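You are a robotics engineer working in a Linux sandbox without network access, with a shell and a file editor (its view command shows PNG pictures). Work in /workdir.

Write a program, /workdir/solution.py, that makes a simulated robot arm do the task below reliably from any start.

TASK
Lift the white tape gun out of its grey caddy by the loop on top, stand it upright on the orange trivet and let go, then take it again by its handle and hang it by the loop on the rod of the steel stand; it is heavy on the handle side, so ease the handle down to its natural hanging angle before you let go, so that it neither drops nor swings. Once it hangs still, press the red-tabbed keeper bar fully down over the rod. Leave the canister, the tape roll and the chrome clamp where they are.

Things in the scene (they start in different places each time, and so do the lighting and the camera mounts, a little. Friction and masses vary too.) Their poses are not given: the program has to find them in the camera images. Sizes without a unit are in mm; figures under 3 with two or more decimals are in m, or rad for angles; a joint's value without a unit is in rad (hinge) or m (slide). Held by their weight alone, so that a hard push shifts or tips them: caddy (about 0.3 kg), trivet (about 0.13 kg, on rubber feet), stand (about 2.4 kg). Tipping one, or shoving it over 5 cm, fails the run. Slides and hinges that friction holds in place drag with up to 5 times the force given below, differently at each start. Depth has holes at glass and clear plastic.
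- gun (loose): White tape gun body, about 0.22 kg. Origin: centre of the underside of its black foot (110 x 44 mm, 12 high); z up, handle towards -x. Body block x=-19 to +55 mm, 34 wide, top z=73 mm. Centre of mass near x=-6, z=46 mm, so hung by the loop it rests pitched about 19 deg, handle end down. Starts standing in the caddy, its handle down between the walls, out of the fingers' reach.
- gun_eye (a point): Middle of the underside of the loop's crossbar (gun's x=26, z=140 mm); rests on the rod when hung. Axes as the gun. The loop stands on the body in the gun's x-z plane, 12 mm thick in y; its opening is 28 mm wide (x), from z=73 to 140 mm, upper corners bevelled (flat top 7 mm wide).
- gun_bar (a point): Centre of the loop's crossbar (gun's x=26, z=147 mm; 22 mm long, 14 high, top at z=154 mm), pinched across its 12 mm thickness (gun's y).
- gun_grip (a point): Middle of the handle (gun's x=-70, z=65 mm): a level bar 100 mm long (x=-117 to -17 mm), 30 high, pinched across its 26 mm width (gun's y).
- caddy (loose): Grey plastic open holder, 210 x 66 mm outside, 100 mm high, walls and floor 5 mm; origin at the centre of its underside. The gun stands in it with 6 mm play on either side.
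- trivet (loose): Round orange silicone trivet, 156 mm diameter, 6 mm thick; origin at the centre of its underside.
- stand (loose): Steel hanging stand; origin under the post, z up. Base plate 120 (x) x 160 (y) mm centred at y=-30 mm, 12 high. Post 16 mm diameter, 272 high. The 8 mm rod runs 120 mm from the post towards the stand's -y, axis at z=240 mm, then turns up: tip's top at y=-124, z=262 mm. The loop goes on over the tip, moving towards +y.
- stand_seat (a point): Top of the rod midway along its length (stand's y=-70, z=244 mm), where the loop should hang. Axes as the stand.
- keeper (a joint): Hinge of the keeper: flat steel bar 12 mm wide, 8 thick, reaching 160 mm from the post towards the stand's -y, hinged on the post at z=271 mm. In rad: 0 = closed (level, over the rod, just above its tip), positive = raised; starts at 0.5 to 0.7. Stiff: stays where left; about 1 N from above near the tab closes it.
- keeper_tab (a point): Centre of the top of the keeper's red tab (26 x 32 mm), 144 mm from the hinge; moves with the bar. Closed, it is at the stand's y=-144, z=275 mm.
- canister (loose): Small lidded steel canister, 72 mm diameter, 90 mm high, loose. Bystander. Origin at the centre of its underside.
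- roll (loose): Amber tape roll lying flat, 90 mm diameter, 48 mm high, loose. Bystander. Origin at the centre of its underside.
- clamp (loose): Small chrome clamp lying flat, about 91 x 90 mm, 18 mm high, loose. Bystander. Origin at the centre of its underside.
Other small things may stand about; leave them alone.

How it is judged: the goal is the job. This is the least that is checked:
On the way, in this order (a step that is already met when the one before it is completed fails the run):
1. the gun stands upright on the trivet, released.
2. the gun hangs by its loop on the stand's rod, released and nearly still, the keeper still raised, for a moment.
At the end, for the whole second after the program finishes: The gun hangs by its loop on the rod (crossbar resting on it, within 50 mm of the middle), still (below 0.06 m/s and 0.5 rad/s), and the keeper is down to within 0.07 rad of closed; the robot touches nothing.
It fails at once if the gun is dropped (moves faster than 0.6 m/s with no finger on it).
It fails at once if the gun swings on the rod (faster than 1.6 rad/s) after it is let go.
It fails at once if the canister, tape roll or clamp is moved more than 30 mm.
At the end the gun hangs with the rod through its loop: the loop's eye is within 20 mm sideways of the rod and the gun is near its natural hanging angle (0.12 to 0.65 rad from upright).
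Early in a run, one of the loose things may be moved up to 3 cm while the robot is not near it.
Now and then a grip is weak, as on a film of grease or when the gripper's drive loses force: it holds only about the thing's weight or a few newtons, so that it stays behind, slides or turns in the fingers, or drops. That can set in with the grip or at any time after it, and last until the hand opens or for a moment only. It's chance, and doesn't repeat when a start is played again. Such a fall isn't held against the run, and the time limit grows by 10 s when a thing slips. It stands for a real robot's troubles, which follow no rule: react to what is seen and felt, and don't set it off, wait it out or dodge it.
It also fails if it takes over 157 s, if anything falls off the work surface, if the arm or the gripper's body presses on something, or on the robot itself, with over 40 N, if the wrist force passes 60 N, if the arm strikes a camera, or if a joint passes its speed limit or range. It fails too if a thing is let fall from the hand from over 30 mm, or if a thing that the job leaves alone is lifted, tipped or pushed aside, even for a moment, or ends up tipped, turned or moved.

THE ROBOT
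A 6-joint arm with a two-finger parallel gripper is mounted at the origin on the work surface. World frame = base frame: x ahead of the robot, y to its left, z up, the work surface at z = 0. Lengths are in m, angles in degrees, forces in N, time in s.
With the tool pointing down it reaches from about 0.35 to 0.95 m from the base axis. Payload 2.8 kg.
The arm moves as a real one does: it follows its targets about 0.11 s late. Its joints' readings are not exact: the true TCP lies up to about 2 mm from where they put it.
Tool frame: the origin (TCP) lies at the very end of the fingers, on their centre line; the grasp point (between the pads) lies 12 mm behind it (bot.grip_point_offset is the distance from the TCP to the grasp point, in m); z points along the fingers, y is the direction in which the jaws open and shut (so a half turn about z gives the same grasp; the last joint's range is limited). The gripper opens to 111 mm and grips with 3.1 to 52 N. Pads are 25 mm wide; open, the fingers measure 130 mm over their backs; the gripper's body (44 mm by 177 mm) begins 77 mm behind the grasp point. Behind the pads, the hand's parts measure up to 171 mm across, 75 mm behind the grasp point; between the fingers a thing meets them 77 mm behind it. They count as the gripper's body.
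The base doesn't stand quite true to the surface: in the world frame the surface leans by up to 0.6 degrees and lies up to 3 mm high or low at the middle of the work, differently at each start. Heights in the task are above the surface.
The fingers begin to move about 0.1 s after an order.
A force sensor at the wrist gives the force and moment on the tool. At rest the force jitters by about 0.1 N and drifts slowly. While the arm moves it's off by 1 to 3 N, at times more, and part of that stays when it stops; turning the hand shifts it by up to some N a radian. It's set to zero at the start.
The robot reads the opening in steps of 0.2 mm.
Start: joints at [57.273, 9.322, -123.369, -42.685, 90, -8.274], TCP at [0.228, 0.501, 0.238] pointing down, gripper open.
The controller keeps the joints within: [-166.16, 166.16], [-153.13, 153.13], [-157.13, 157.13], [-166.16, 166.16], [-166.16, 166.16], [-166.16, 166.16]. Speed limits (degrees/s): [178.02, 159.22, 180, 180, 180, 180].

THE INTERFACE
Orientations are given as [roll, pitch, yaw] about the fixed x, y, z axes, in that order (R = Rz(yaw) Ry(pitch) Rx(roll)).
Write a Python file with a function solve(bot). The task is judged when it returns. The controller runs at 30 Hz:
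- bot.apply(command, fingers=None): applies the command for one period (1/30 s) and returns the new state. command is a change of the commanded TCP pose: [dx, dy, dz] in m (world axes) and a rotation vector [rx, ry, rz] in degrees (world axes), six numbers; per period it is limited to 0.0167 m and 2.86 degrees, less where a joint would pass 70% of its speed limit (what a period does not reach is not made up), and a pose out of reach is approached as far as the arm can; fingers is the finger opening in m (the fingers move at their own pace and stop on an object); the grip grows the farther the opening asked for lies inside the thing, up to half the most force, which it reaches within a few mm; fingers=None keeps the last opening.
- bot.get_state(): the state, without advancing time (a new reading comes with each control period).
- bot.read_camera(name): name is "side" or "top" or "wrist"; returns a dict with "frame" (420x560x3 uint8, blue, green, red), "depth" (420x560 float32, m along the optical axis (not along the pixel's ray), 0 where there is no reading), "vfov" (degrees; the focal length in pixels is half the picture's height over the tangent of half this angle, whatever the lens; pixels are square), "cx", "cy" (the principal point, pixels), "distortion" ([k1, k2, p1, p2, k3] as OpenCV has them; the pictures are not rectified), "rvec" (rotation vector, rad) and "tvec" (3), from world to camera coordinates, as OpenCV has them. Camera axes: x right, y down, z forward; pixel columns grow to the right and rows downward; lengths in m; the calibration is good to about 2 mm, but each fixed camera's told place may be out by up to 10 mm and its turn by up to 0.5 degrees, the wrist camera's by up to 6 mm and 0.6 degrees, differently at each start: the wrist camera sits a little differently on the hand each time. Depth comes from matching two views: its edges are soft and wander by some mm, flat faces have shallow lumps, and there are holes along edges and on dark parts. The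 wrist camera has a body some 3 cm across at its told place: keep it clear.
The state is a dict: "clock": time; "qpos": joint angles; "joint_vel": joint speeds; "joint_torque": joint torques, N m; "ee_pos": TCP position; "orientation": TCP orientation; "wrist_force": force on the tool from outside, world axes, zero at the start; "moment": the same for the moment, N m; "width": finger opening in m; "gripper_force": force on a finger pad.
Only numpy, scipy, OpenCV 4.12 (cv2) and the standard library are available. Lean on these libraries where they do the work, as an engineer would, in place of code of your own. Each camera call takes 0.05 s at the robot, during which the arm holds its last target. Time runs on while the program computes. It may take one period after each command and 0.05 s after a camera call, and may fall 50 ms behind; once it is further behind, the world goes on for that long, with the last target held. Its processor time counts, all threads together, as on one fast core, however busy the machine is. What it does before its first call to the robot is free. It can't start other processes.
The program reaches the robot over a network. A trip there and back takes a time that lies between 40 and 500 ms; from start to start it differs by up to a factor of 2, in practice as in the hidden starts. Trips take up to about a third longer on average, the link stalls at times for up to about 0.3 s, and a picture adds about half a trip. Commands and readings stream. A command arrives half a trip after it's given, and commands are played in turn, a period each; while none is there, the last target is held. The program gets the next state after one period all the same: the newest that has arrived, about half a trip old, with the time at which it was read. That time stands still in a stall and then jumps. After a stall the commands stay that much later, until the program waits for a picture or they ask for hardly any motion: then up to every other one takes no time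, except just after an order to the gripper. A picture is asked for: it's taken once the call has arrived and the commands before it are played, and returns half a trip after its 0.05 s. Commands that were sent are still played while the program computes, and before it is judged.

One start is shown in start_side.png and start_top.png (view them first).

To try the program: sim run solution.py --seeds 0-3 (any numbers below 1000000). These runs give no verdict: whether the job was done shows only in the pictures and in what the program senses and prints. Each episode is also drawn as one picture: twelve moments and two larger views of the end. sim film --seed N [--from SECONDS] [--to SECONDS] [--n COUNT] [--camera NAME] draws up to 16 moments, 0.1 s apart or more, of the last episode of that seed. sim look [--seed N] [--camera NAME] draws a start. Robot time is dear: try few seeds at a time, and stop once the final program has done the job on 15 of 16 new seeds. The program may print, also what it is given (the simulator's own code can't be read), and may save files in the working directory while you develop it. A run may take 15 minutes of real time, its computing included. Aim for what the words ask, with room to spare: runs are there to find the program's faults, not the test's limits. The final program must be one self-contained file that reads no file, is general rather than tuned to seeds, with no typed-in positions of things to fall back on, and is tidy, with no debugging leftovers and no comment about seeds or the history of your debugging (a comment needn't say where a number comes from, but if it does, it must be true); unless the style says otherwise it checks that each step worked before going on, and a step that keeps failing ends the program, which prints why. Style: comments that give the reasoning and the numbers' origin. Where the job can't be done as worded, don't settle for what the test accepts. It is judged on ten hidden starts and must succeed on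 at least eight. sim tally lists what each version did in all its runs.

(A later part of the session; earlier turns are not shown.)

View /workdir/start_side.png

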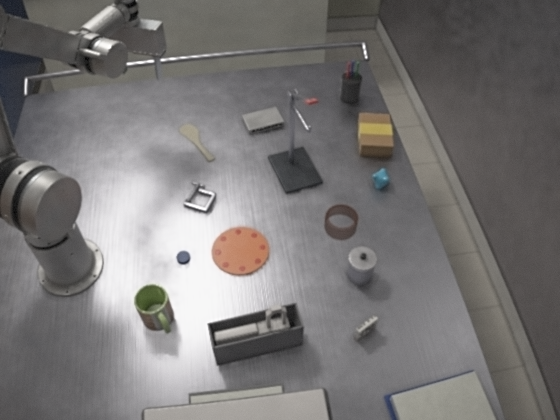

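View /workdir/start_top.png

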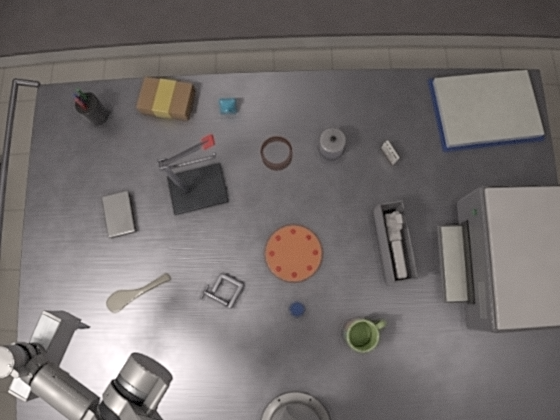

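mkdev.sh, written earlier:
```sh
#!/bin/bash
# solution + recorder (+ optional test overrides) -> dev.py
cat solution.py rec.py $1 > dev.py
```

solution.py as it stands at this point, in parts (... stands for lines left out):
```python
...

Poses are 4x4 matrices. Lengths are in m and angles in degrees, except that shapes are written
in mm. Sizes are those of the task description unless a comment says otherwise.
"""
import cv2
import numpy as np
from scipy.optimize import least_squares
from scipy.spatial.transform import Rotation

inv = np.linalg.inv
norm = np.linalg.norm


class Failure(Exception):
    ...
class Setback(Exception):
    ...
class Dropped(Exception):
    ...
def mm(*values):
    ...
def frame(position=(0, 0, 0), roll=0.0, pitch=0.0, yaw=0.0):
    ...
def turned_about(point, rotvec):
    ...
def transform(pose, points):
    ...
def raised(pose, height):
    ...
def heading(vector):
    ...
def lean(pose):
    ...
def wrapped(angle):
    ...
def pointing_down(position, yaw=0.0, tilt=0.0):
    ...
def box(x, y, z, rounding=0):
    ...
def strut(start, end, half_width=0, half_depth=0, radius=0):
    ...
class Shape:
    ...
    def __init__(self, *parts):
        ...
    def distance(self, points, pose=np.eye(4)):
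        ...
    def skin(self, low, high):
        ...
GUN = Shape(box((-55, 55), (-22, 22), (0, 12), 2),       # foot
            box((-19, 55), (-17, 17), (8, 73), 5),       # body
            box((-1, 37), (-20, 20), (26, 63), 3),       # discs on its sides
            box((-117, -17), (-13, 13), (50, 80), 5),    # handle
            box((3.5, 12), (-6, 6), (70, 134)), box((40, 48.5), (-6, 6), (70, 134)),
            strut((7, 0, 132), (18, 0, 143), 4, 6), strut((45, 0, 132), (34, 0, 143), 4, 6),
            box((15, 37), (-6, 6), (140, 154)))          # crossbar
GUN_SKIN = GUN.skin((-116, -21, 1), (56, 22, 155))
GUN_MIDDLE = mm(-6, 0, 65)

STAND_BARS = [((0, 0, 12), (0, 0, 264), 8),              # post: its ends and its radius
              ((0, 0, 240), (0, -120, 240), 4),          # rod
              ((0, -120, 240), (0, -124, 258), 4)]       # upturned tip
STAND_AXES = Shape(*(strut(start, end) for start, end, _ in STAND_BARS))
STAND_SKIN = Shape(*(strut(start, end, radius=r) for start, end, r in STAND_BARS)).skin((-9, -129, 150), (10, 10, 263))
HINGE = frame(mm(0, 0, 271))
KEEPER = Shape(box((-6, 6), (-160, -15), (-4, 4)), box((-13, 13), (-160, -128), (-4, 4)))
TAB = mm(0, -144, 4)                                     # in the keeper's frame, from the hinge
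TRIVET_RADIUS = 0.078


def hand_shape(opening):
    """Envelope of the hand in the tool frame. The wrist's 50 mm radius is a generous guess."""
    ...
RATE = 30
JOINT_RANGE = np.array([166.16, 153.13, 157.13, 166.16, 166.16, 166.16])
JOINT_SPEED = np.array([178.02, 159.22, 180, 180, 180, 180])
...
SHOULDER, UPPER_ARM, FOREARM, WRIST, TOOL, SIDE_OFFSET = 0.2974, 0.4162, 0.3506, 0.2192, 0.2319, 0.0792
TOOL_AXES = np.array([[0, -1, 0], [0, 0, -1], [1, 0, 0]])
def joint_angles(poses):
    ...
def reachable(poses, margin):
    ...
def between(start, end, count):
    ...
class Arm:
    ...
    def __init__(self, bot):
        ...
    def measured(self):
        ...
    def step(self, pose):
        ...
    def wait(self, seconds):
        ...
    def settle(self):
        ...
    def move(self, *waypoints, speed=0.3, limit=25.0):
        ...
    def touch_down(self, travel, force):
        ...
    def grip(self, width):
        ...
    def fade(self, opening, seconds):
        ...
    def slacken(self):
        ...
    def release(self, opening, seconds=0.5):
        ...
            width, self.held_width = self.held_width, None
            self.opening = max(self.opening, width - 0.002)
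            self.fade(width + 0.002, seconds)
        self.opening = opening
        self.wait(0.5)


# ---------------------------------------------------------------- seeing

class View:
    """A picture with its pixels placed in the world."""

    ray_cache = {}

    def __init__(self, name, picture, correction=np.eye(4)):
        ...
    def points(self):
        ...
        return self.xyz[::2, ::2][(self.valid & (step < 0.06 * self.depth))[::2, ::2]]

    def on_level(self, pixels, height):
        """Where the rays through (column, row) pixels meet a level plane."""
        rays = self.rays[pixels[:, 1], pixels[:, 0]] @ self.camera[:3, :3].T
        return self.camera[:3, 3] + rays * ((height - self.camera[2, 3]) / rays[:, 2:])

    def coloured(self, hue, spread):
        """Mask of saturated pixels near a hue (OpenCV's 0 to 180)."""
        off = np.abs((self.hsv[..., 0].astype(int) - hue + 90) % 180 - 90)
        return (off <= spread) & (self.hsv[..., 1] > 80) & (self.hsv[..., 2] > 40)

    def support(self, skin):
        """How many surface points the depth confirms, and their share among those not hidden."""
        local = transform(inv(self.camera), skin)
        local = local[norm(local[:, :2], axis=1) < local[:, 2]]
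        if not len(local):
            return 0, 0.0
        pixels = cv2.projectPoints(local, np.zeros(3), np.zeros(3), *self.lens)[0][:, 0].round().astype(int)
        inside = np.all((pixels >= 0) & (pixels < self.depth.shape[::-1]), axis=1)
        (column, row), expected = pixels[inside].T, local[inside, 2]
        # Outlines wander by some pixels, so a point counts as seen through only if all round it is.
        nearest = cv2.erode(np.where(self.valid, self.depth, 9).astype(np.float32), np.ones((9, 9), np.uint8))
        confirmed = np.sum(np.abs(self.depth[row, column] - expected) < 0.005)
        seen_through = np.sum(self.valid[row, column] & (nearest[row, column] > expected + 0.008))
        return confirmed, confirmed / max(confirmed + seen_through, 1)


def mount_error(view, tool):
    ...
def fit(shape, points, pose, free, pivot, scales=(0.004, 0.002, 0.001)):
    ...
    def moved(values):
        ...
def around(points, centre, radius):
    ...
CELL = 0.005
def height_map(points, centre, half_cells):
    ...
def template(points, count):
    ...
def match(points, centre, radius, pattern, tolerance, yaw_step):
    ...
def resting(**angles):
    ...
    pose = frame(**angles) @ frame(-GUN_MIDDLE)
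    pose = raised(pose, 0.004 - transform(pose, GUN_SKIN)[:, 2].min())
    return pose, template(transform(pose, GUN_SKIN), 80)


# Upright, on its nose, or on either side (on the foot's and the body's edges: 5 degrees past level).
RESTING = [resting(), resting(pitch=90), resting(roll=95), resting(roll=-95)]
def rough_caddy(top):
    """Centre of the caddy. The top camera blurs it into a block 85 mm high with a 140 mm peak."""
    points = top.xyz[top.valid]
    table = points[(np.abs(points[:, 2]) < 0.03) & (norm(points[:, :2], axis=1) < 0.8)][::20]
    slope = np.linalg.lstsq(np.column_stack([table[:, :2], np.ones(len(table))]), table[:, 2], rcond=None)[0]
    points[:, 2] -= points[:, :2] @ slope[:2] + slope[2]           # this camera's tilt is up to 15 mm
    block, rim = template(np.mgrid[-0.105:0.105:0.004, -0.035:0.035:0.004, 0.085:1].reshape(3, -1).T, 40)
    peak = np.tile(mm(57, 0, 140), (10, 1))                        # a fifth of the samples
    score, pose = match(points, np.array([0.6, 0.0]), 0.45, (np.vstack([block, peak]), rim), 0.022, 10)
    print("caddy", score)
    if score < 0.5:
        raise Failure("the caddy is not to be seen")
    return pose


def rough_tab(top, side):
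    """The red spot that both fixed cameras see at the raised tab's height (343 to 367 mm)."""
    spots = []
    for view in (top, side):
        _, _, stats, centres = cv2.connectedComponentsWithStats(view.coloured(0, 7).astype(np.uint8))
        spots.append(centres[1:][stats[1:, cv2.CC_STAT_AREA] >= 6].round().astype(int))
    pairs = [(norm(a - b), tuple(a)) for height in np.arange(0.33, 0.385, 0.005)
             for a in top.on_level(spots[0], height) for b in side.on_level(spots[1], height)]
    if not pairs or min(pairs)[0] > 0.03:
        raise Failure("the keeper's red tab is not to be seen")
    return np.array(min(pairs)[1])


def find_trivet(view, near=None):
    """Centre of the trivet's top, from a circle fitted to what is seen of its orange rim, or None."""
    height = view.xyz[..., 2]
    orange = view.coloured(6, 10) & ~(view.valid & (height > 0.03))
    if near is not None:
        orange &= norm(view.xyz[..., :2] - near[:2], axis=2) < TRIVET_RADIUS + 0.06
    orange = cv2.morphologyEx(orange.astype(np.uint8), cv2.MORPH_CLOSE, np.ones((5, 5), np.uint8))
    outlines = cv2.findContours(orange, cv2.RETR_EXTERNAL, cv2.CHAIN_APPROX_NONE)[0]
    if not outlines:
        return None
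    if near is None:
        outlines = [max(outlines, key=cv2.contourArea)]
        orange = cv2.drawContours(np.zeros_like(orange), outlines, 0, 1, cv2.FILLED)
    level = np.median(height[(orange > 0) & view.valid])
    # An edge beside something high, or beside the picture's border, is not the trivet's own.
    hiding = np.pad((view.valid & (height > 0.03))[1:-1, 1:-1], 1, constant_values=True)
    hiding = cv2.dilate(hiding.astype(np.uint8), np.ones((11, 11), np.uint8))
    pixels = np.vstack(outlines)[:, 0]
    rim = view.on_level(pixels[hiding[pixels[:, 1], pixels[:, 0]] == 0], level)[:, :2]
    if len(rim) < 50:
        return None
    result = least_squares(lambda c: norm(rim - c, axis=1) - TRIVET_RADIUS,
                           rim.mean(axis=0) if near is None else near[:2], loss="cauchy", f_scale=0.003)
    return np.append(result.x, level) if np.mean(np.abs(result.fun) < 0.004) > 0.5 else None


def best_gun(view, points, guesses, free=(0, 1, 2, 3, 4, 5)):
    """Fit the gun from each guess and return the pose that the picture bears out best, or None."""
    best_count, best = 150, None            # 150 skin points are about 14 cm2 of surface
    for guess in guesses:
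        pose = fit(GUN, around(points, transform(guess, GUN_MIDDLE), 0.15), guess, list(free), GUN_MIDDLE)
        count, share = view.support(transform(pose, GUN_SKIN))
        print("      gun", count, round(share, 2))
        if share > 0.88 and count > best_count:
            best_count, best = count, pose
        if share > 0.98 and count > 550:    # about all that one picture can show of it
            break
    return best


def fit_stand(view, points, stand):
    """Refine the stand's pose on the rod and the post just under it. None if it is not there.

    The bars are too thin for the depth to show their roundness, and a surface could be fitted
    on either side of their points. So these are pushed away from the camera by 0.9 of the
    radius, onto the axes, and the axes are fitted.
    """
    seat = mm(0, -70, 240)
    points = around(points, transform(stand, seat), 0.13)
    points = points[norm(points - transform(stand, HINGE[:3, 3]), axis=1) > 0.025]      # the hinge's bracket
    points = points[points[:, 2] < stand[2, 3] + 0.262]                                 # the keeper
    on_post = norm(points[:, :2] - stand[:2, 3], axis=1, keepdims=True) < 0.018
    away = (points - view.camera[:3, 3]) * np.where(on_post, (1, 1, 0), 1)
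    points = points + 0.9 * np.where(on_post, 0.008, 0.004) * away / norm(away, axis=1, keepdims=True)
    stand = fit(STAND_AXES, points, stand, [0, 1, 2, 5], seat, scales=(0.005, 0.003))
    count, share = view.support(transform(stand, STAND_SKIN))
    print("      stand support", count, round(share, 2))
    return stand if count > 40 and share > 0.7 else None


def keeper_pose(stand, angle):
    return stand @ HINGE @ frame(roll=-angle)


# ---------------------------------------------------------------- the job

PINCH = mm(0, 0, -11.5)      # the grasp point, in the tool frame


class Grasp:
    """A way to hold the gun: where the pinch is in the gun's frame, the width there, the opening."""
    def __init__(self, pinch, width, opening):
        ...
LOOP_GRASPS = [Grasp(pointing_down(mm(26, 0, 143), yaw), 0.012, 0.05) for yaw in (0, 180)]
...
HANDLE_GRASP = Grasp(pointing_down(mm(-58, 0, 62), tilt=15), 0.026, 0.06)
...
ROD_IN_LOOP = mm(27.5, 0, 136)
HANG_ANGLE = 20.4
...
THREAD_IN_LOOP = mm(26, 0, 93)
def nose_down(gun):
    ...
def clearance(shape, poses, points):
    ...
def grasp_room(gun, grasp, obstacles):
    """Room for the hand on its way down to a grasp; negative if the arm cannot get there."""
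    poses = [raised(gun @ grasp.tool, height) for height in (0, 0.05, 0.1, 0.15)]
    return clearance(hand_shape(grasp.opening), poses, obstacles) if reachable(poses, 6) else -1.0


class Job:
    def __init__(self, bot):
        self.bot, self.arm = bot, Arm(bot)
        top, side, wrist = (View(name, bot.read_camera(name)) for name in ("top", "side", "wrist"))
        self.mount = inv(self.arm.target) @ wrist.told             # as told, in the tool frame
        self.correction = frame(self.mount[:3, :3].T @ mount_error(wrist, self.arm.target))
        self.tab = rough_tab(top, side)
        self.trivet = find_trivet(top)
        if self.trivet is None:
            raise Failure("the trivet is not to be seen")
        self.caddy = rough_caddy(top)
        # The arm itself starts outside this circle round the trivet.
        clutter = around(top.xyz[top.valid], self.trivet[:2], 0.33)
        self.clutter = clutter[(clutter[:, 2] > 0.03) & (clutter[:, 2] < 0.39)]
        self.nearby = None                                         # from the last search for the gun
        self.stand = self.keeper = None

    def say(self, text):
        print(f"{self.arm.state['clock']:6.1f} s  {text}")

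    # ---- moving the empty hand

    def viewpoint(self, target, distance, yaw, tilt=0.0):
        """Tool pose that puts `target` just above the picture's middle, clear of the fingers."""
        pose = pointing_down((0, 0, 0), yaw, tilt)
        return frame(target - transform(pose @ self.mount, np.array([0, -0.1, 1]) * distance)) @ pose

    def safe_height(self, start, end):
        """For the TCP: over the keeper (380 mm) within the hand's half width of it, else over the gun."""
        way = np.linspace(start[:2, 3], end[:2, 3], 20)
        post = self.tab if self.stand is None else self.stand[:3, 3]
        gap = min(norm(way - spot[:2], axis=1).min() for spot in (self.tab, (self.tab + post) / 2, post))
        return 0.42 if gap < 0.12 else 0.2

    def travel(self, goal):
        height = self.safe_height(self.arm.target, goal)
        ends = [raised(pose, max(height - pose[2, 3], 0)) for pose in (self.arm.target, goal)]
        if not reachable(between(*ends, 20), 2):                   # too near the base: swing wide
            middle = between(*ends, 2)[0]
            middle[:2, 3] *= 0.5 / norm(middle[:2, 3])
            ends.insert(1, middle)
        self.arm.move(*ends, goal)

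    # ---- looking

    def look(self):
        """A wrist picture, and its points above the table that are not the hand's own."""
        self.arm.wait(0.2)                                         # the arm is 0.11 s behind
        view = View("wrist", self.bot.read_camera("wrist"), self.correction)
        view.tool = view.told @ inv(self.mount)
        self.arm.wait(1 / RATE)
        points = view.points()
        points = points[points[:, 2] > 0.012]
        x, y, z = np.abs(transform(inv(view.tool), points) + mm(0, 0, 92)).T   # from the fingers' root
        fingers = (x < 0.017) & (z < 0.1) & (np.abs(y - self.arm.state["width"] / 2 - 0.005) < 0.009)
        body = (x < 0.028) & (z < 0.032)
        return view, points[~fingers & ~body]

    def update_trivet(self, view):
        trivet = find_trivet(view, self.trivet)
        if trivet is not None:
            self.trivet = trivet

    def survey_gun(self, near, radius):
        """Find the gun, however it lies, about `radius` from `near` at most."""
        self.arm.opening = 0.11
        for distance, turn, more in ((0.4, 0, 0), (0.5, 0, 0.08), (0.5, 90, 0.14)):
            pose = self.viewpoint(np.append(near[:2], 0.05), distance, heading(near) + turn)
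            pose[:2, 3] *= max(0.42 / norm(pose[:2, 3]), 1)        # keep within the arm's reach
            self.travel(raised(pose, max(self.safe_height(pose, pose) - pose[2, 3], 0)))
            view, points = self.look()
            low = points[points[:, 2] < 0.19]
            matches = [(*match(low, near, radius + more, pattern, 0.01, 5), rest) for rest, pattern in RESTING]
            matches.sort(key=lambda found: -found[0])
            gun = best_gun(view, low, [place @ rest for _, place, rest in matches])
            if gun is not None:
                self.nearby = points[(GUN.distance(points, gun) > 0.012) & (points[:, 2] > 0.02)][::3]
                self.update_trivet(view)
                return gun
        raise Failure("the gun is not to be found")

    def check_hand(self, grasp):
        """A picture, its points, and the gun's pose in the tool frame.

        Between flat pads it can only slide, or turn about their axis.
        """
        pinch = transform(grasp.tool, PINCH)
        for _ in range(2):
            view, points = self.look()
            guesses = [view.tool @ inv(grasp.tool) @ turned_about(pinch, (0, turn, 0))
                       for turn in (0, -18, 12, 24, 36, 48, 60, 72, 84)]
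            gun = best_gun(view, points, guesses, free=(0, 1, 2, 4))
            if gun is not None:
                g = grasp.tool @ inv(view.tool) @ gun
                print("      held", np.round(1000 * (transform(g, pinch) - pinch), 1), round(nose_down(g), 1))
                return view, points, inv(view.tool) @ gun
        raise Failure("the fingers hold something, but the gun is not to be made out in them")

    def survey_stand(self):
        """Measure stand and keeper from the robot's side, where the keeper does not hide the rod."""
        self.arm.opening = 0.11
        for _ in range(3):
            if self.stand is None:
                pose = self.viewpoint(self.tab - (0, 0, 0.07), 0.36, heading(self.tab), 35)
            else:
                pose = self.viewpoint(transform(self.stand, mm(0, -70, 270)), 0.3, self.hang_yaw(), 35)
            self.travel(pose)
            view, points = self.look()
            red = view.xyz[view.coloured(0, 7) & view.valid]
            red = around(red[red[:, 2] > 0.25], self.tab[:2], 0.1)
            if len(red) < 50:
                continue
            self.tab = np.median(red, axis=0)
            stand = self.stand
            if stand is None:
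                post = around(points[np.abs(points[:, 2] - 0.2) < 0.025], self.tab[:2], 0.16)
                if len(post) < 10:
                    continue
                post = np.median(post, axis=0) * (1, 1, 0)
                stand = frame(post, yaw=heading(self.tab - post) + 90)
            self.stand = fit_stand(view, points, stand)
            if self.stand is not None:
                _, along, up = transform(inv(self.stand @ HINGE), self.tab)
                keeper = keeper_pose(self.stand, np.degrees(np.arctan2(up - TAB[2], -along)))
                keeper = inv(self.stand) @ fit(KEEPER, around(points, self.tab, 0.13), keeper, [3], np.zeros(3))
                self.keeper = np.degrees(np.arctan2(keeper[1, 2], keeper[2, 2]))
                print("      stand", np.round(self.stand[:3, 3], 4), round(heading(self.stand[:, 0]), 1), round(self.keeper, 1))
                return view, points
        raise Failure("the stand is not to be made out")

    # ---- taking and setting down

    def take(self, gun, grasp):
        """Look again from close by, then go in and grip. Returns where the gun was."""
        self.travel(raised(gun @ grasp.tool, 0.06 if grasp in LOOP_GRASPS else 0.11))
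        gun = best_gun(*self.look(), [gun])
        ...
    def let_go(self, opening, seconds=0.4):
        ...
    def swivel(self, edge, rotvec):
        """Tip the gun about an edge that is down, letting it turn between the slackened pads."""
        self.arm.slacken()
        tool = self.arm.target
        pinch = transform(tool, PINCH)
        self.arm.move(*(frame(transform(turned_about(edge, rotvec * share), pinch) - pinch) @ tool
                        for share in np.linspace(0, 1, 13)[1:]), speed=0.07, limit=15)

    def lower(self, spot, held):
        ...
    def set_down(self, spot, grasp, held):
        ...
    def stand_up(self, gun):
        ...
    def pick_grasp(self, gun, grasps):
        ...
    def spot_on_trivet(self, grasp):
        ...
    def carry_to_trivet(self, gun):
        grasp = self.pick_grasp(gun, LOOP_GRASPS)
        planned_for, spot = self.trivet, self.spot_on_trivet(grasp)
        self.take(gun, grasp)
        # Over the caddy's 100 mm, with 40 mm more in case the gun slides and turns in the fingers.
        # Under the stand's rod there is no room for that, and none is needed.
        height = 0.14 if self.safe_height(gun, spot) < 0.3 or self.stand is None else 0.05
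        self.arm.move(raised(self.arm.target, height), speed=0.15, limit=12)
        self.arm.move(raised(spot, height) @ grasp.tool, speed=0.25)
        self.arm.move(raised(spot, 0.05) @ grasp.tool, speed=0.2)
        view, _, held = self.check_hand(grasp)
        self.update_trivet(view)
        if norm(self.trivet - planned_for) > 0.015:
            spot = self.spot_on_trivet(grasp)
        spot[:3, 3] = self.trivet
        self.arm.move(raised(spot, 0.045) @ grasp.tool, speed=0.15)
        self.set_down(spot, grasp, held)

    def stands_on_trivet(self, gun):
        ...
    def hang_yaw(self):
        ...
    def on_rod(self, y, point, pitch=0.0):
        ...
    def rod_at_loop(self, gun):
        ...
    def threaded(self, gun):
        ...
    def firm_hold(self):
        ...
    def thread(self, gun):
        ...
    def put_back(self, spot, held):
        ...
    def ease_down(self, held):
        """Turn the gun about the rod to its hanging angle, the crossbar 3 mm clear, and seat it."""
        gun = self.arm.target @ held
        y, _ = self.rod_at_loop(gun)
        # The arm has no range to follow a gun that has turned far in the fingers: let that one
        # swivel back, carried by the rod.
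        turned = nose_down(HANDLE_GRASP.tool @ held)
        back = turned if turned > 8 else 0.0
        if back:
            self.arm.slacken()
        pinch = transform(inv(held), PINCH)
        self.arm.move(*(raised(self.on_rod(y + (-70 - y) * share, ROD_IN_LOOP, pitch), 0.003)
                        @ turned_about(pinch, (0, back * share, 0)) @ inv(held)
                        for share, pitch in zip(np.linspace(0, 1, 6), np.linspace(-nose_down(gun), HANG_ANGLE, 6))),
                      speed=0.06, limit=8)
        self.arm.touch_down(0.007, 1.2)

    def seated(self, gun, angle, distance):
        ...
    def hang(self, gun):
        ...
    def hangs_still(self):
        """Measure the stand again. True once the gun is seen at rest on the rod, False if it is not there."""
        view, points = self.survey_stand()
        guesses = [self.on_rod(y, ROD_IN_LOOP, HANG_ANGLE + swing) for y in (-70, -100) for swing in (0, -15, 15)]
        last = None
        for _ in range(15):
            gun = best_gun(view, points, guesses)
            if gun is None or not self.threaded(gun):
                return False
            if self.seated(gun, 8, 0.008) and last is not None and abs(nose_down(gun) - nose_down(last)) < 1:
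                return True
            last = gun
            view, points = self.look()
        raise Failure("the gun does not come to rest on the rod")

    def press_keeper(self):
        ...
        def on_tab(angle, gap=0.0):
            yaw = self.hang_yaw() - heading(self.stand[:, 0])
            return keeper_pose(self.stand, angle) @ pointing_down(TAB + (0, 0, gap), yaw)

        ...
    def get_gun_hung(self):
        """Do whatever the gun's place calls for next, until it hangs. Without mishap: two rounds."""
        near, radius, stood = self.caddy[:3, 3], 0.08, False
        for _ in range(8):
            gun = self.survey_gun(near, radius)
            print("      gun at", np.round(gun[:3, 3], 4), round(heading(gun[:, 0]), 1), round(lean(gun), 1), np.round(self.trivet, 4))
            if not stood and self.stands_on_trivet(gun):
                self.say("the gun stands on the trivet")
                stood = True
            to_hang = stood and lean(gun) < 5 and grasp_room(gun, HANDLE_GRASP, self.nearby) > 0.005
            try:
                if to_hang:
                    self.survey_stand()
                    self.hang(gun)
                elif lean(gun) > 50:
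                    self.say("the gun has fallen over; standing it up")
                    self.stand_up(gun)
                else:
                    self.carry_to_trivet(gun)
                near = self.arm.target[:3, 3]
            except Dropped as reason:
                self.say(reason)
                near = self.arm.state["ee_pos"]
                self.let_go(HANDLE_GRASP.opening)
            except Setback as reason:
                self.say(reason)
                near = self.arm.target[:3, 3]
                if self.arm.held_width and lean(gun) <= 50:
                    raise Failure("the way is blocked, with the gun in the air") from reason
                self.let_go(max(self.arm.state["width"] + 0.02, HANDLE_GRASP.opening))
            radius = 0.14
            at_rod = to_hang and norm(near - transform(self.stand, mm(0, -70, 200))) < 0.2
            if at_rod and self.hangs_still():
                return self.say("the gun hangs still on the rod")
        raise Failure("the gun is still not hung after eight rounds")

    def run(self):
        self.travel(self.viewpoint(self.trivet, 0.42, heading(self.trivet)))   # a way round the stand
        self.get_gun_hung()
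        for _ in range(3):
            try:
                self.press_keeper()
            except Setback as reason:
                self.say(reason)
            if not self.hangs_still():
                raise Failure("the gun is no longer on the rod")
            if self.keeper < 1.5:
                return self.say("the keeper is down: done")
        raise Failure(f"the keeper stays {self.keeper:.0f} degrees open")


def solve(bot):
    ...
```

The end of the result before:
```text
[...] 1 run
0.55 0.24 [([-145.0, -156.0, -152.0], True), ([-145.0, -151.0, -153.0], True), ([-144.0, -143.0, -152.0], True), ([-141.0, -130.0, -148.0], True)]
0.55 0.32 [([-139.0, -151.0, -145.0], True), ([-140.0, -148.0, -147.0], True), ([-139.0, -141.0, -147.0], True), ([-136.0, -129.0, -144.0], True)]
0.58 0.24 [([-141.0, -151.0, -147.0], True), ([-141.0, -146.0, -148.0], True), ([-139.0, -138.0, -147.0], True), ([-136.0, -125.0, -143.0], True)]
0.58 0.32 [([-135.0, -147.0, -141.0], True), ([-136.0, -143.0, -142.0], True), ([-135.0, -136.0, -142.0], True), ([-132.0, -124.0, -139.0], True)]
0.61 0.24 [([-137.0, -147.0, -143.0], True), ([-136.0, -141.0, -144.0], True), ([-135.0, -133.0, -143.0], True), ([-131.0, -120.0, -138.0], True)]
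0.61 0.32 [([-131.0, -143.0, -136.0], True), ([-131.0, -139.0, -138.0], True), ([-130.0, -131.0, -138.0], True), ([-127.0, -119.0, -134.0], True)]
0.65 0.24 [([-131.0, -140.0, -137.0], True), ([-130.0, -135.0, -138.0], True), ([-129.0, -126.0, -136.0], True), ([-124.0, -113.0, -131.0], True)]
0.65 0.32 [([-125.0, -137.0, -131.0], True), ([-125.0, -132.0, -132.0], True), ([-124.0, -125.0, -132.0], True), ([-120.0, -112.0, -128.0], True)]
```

```bash
cd /workdir; python3 - <<'E'
s=open('solution.py').read()
def rep(a,b,new):
    global s
    i=s.index(a); j=s.index(b,i) if b else len(s); s=s[:i]+new+s[j:]
rep("    def fade(","# ---------------------------------------------------------------- seeing",'''    def slacken(self, force):
        """Grip with only `force`. Measured: 12 N at 0.2 mm inside the width read, and 34 N more per mm."""
        self.opening = self.held_width - 0.0002
        self.wait(1.0)
        self.opening += max(self.state["gripper_force"] - force, 0) / 34000
        self.wait(0.3)

    def release(self, opening, seconds):
        """Let the grip fade first, so that the pads brake whatever settling is left, then open."""
        if self.held_width:
            width, self.held_width = self.held_width, None
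            for self.opening in np.linspace(max(self.opening, width - 0.0007), width + 0.0005, round(seconds * RATE)):
                self.step(self.target)
        self.opening = opening
        self.wait(0.5)


''')
s=s.replace("        self.arm.slacken()\n        tool","        self.arm.slacken(6)\n        tool")
s=s.replace("            self.arm.slacken()\n        pinch","            self.arm.slacken(13)                                   # half: the pads may be slippery\n        pinch")
s=s.replace("count > 550:    # about all that one picture can show of it","count > 350:    # no wrong pose is borne out this well")
open('solution.py','w').write(s)
E
cat > ta.py <<'E'

# mishap A: gun laid on its side; mishap B: gun turns nose down at the tip
_sd=Job.set_down; _n={'a':0,'b':0}
def set_down(self,spot,grasp,held):
    if _n['a']==0:
        _n['a']=1; a=self.arm
        a.move(spot@frame((0,0,0.006))@turned_about(mm(0,22,0),(-35,0,0))@inv(held),speed=0.08)
        a.held_width=None; a.opening=0.09; a.wait(0.3); a.move(raised(a.target,0.08)); raise Dropped("test drop")
    return _sd(self,spot,grasp,held)
Job.set_down=set_down
_fh=Job.firm_hold
def firm_hold(self):
    _n['b']+=1
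    if _n['b']==2:
        a=self.arm; a.slacken(3.0); a.wait(1.0); print("force",a.state['gripper_force']); a.opening=0.014; a.wait(0.5)
    return _fh(self)
Job.firm_hold=firm_hold
E
./mkdev.sh ta.py; sim run dev.py --seeds 2
```

```text
seed 2: ran (3.15 s, 0.14 s of it while the program computed)
  peaks (forces smoothed over 0.04 s; joint_speed as a share of its limit): {'wrist_N': 0.02, 'joint_speed': 0.0}
  printed:
    Stopped: the keeper's red tab is not to be seen.
    /workdir/data/r_179922644119.pkl
1 run
```

```bash
cd /workdir; cat > t6.py <<'E'
from solution import *
import pickle,sys
log,pics=pickle.load(open(sys.argv[1],'rb'))
ims=[]
for n,p,_ in pics[:2]:
    v=View(n,p); m=v.coloured(0,7); im=p['frame'].copy()
    _,lab,stats,c=cv2.connectedComponentsWithStats(m.astype('u1'))
    for k in range(1,len(c)):
        if stats[k,4]>=3: print(n,stats[k,4],c[k].round(),v.on_level(c[k:k+1].round().astype(int),0.355).round(3),np.median(v.hsv[lab==k],0))
    im2=im.copy(); im2[m]=(0,255,0); ims.append(np.vstack([im,im2]))
cv2.imwrite('m.png',cv2.resize(np.hstack(ims),None,fx=1.5,fy=1.5))
E
python3 t6.py data/r_179922644119.pkl
```

View /workdir/m.png

```text
top 6 [ 58. 114.] [[0.797 0.481 0.355]] [176.  87.  60.]
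top 7 [ 63. 119.] [[0.783 0.468 0.355]] [ 2. 88. 46.]
top 73 [208. 177.] [[0.608 0.146 0.355]] [  1.  94. 121.]
top 22 [278. 224.] [[0.491 0.008 0.355]] [  7. 163. 105.]
top 24 [294. 228.] [[ 0.479 -0.024  0.355]] [  6.  161.5 110.5]
top 25 [264. 232.] [[0.477 0.039 0.355]] [  6. 158. 113.]
top 22 [302. 243.] [[ 0.446 -0.036  0.355]] [  7. 171. 108.]
top 26 [259. 248.] [[0.445 0.052 0.355]] [  6.5 159.  116.5]
top 24 [297. 259.] [[ 0.414 -0.023  0.355]] [  7.  163.5 113. ]
top 24 [267. 262.] [[0.415 0.039 0.355]] [  6.  160.5 115. ]
top 26 [283. 267.] [[0.401 0.008 0.355]] [  7.  162.  113.5]
side 4 [282. 106.] [[0.614 0.141 0.355]] [ 3.5 90.  86.5]
side 28 [239. 221.] [[ 0.482 -0.19   0.355]] [  7.   97.5 149.5]
side 28 [255. 224.] [[ 0.513 -0.201  0.355]] [  7.  97. 146.]
side 29 [224. 227.] [[ 0.452 -0.201  0.355]] [  7. 115. 139.]
side 26 [263. 236.] [[ 0.525 -0.231  0.355]] [  7.  90. 146.]
side 25 [219. 240.] [[ 0.44  -0.231  0.355]] [  7. 118. 141.]
side 35 [259. 250.] [[ 0.514 -0.262  0.355]] [  7. 101. 142.]
side 28 [227. 253.] [[ 0.453 -0.262  0.355]] [  7.  123.5 138.5]
side 24 [243. 257.] [[ 0.482 -0.274  0.355]] [  7. 102. 148.]
```

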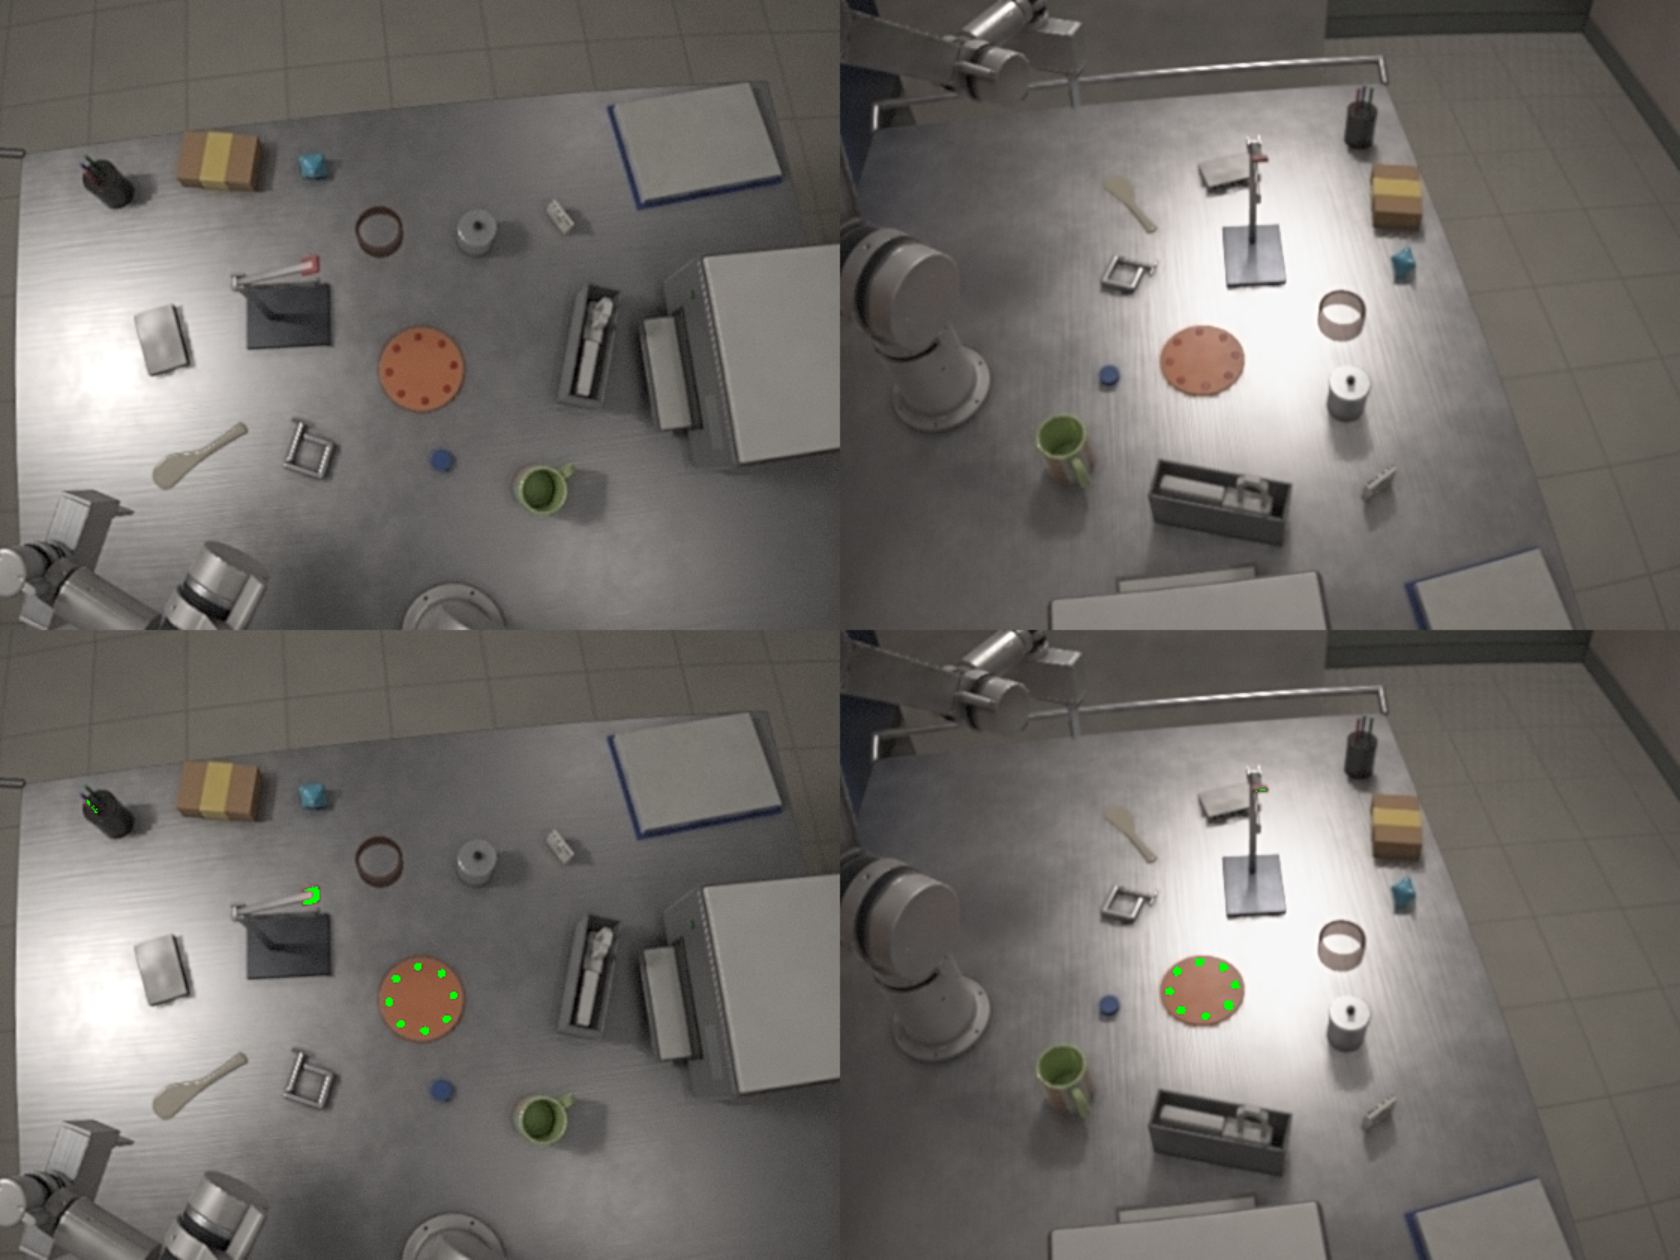

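```bash
cd /workdir; python3 - <<'E'
s=open('solution.py').read()
def rep(a,b,new):
    global s
    i=s.index(a); j=s.index(b,i) if b else len(s); s=s[:i]+new+s[j:]
rep("def rough_caddy(","    block, rim =",'''def level(top):
    """Measure the top camera's heights from the table it sees; its errors shift them by up to 15 mm."""
    points = top.xyz[top.valid]
    table = points[(np.abs(points[:, 2]) < 0.03) & (norm(points[:, :2], axis=1) < 0.8)][::20]
    plane = np.linalg.lstsq(np.column_stack([table[:, :2], np.ones(len(table))]), table[:, 2], rcond=None)[0]
    top.xyz[..., 2] -= top.xyz[..., :2] @ plane[:2] + plane[2]


def rough_caddy(points):
    """Centre of the caddy. The top camera blurs it into a block 85 mm high with a 140 mm peak."""
''')
s=s.replace('''caddy is not to be seen")
    return pose''','''caddy is not to be seen")
    return pose[:3, 3]''').replace("self.caddy[:3, 3]","self.caddy")
rep("def rough_tab(","def find_trivet(",'''def rough_stand(points, hand):
    """Middle of the stand's top: the densest patch at its height, away from the arm (base to `hand`)."""
    high = points[(points[:, 2] > 0.235) & (points[:, 2] < 0.39) & (norm(points[:, :2], axis=1) < 0.95)]
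    high = high[(cKDTree(np.linspace((0, 0), hand[:2], 20)).query(high[:, :2])[0] > 0.18) & (high[:, 0] > 0)]
    neighbours = cKDTree(high[:, :2]).query_ball_point(high[:, :2], 0.08, return_length=True)
    print("stand points", len(high), neighbours.max(initial=0))
    if neighbours.max(initial=0) < 15:
        raise Failure("the stand is not to be seen")
    top = around(high, high[neighbours.argmax(), :2], 0.16)
    return np.append(np.percentile(top[:, :2], (5, 95), axis=0).mean(axis=0), 0.28)


''')
s=s.replace("from scipy.spatial.transform","from scipy.spatial import cKDTree\nfrom scipy.spatial.transform")
rep("    def coloured(","    def support(","")
s=s.replace("    orange = view.coloured(6, 10) & ~(view.valid & (height > 0.03))",
"    hue, saturation, _ = cv2.split(view.hsv)                       # hue 0 to 180: orange is 11, the dots 6\n    orange = ((hue <= 16) | (hue >= 176)) & (saturation > 70) & ~(view.valid & (height > 0.03))")
s=s.replace("    level = np.median(height[(orange > 0) & view.valid])","    surface = np.median(height[(orange > 0) & view.valid])").replace("== 0], level)","== 0], surface)").replace("np.append(result.x, level)","np.append(result.x, surface)")
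rep("KEEPER = Shape","TAB = ","")
rep("def fit_stand(","def fit_stand(",'''def guess_stand(points, near):
    """A first pose of the bare stand: the post is alone at 200 mm, the raised keeper above 300 mm."""
    points = around(points, near[:2], 0.18)
    post, keeper = points[np.abs(points[:, 2] - 0.2) < 0.025], points[np.abs(points[:, 2] - 0.345) < 0.045]
    if min(len(post), len(keeper)) < 8:
        return None
    post = np.median(post, axis=0) * (1, 1, 0)
    return frame(post, yaw=heading(np.median(keeper, axis=0) - post) + 90)


''')
rep("def keeper_pose(","# ---------------------------------------------------------------- the job",'''def keeper_angle(points, stand):
    """From the top of the bar's outer third, 4 mm above its axis. None if that is not seen."""
    x, y, z = transform(inv(stand @ HINGE), points).T
    radius = np.hypot(y, z)
    outer = (np.abs(x) < 0.01) & (y < 0) & (z > -0.005) & (radius > 0.11) & (radius < 0.155)
    if outer.sum() < 20:
        return None
    return np.degrees(np.median(np.arctan2(z, -y)[outer] - TAB[2] / radius[outer]))


''')
rep('        top, side, wrist = (View','    def say(','''        top, wrist = (View(name, bot.read_camera(name)) for name in ("top", "wrist"))
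        self.mount = inv(self.arm.target) @ wrist.told             # as told, in the tool frame
        self.correction = frame(self.mount[:3, :3].T @ mount_error(wrist, self.arm.target))
        level(top)
        points = top.xyz[top.valid]
        self.trivet = find_trivet(top)
        if self.trivet is None:
            raise Failure("the trivet is not to be seen")
        self.caddy = rough_caddy(points)
        self.stand_top = rough_stand(points, self.arm.target[:3, 3])
        self.stand = self.keeper = None
        # Things to keep clear of. The arm itself starts outside this circle round the trivet.
        clutter = around(points, self.trivet[:2], 0.33)
        self.clutter = clutter[(clutter[:, 2] > 0.03) & (clutter[:, 2] < 0.2)]
        self.nearby = None                                         # from the last search for the gun

''')
rep("        post = self.tab if","        return 0.42 if",'''        spots = [self.stand_top] if self.stand is None else self.stand_outline()
        gap = min(norm(way - spot[:2], axis=1).min() for spot in spots)
''')
s=s.replace("    def safe_height(",'''    def keeper_pose(self, angle):
        return self.stand @ HINGE @ frame(roll=-angle)

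    def stand_outline(self):
        """Points along the post, the rod and the keeper."""
        bars = [np.linspace(mm(*start), mm(*end), 20) for start, end, _ in STAND_BARS]
        keeper = transform(self.keeper_pose(self.keeper), np.linspace(mm(0, 0, 0), mm(0, -170, 0), 40))
        return np.vstack([transform(self.stand, np.vstack(bars)), keeper])

    def safe_height(''')
s=s.replace("keeper_pose(self.stand, angle) @","self.keeper_pose(angle) @")
s=s.replace("                self.nearby = points[(GUN.distance(points, gun) > 0.012) & (points[:, 2] > 0.02)][::3]\n",
"                others = points[(GUN.distance(points, gun) > 0.012) & (points[:, 2] > 0.02)]\n                self.nearby = np.vstack([others[::3], self.stand_outline()])\n")
rep("    def survey_stand(","    # ---- taking",'''    def survey_stand(self, bare):
        """Measure stand and keeper from the robot's side, where the keeper does not hide the rod.

        While it is `bare` of the gun it is found from scratch, as it may have been moved.
        """
        self.arm.opening = 0.11
        for tilt in (35, 42, 28):
            if self.stand is None:
                self.travel(self.viewpoint(self.stand_top, 0.36, heading(self.stand_top), tilt))
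            else:
                self.travel(self.viewpoint(self.stand_top, 0.3, self.hang_yaw(), tilt))
            view, points = self.look()
            stand = guess_stand(points, self.stand_top) if bare else self.stand
            stand = None if stand is None else fit_stand(view, points, stand)
            keeper = None if stand is None else keeper_angle(points, stand)
            if keeper is not None:
                self.stand, self.keeper, self.stand_top = stand, keeper, transform(stand, mm(0, -70, 270))
                print("      stand", np.round(self.stand[:3, 3], 4), round(heading(self.stand[:, 0]), 1), round(self.keeper, 1))
                return view, points
        raise Failure("the stand is not to be made out")

''')
s=s.replace("view, points = self.survey_stand()","view, points = self.survey_stand(bare=False)").replace("                    self.survey_stand()","                    self.survey_stand(bare=True)")
s=s.replace("        self.travel(self.viewpoint(self.trivet, 0.42, heading(self.trivet)))   # a way round the stand\n","        self.survey_stand(bare=True)\n")
s=s.replace("height = 0.14 if self.safe_height(gun, spot) < 0.3 or self.stand is None else 0.05","height = 0.14 if self.safe_height(gun, gun) < 0.3 else 0.05")
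open('solution.py','w').write(s)
E
cat > t7.py <<'E'
from solution import *
import pickle,glob
tops=[pickle.load(open(f,'rb'))['top'] for f in glob.glob('data/q_*')]+[pickle.load(open(f,'rb'))[1][0][1] for f in glob.glob('data/r_*')]
for t in tops:
    v=View('top',t); level(v); P=v.xyz[v.valid]; print(rough_stand(P,np.array([0.228,0.501])).round(3),find_trivet(v).round(3),rough_caddy(P))
E
python3 t7.py; ./mkdev.sh ta.py; sim run dev.py --seeds 2
```

```text
stand points 185 162
caddy 0.795
[0.621 0.22  0.28 ] [ 0.496 -0.023  0.004] [ 0.49 -0.23  0.  ]
stand points 162 98
caddy 0.8575
[0.617 0.212 0.28 ] [0.492 0.007 0.004] [ 0.5   -0.315  0.   ]
stand points 187 187
caddy 0.8225
[0.618 0.243 0.28 ] [0.511 0.027 0.004] [ 0.525 -0.31   0.   ]
stand points 185 162
caddy 0.795
[0.621 0.22  0.28 ] [ 0.496 -0.023  0.004] [ 0.49 -0.23  0.  ]
stand points 185 162
caddy 0.795
[0.621 0.22  0.28 ] [ 0.496 -0.023  0.004] [ 0.49 -0.23  0.  ]
stand points 187 187
caddy 0.8225
[0.618 0.243 0.28 ] [0.511 0.027 0.004] [ 0.525 -0.31   0.   ]
stand points 162 98
caddy 0.8575
[0.617 0.212 0.28 ] [0.492 0.007 0.004] [ 0.5   -0.315  0.   ]
seed 2: ran (78.38 s, 1.43 s of it while the program computed)
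  peaks (forces smoothed over 0.04 s; joint_speed as a share of its limit): {'wrist_N': 20.91, 'joint_speed': 0.46}
  printed:
    caddy 0.8575
    stand points 162 98
          stand support 162 1.0
          stand [ 0.6198  0.3017 -0.0015] -3.2 30.6
          gun 705 0.99
          gun at [ 0.5048 -0.3063  0.0019] -20.6 0.4 [0.4818 0.0013 0.0049]
          gun 622 0.97
          gun 407 1.0
          held [-0.5 -0.2 -0.2] -0.1
      19.2 s  test drop
          gun 1560 1.0
          gun at [0.5236 0.0322 0.0301] -55.9 99.0 [0.4828 0.0081 0.006 ]
      23.7 s  the gun has fallen over; standing it up
          gun 1251 1.0
          gun 1068 1.0
          gun at [ 0.4659 -0.0049  0.0054] -53.3 0.9 [0.4824 0.0068 0.006 ]
          gun 651 0.96
          gun 384 1.0
          held [0.4 0.4 0.1] 0.1
          gun 406 1.0
          held [0.4 0.3 0.1] 0.5
          down -0.3 0.4
          gun 843 1.0
          gun at [0.4828 0.0067 0.0052] -58.7 0.8 [0.4824 0.0066 0.0059]
      59.8 s  the gun stands on the trivet
          stand support 177 1.0
          stand [ 6.196e-01  3.016e-01 -5.000e-04] -3.7 30.1
          gun 806 0.99
          gun 595 1.0
          held [ 0.3  0.6 -0.5] 0.3
    force 0.0
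          gun 21 0.01
          gun 24 0.01
          gun 17 0.0
          gun 19 0.01
          gun 28 0.01
          gun 34 0.01
          gun 45 0.02
          gun 63 0.03
          gun 77 0.04
          gun 18 0.01
          gun 25 0.01
          gun 19 0.01
          gun 15 0.0
          gun 26 0.01
          gun 27 0.01
          gun 41 0.02
          gun 56 0.03
          gun 72 0.04
    Stopped: the fingers hold something, but the gun is not to be made out in them.
    /workdir/data/r_179922658912.pkl
seed 2 drawn, picture: /workdir/pics/film_10_2.png
1 run
```

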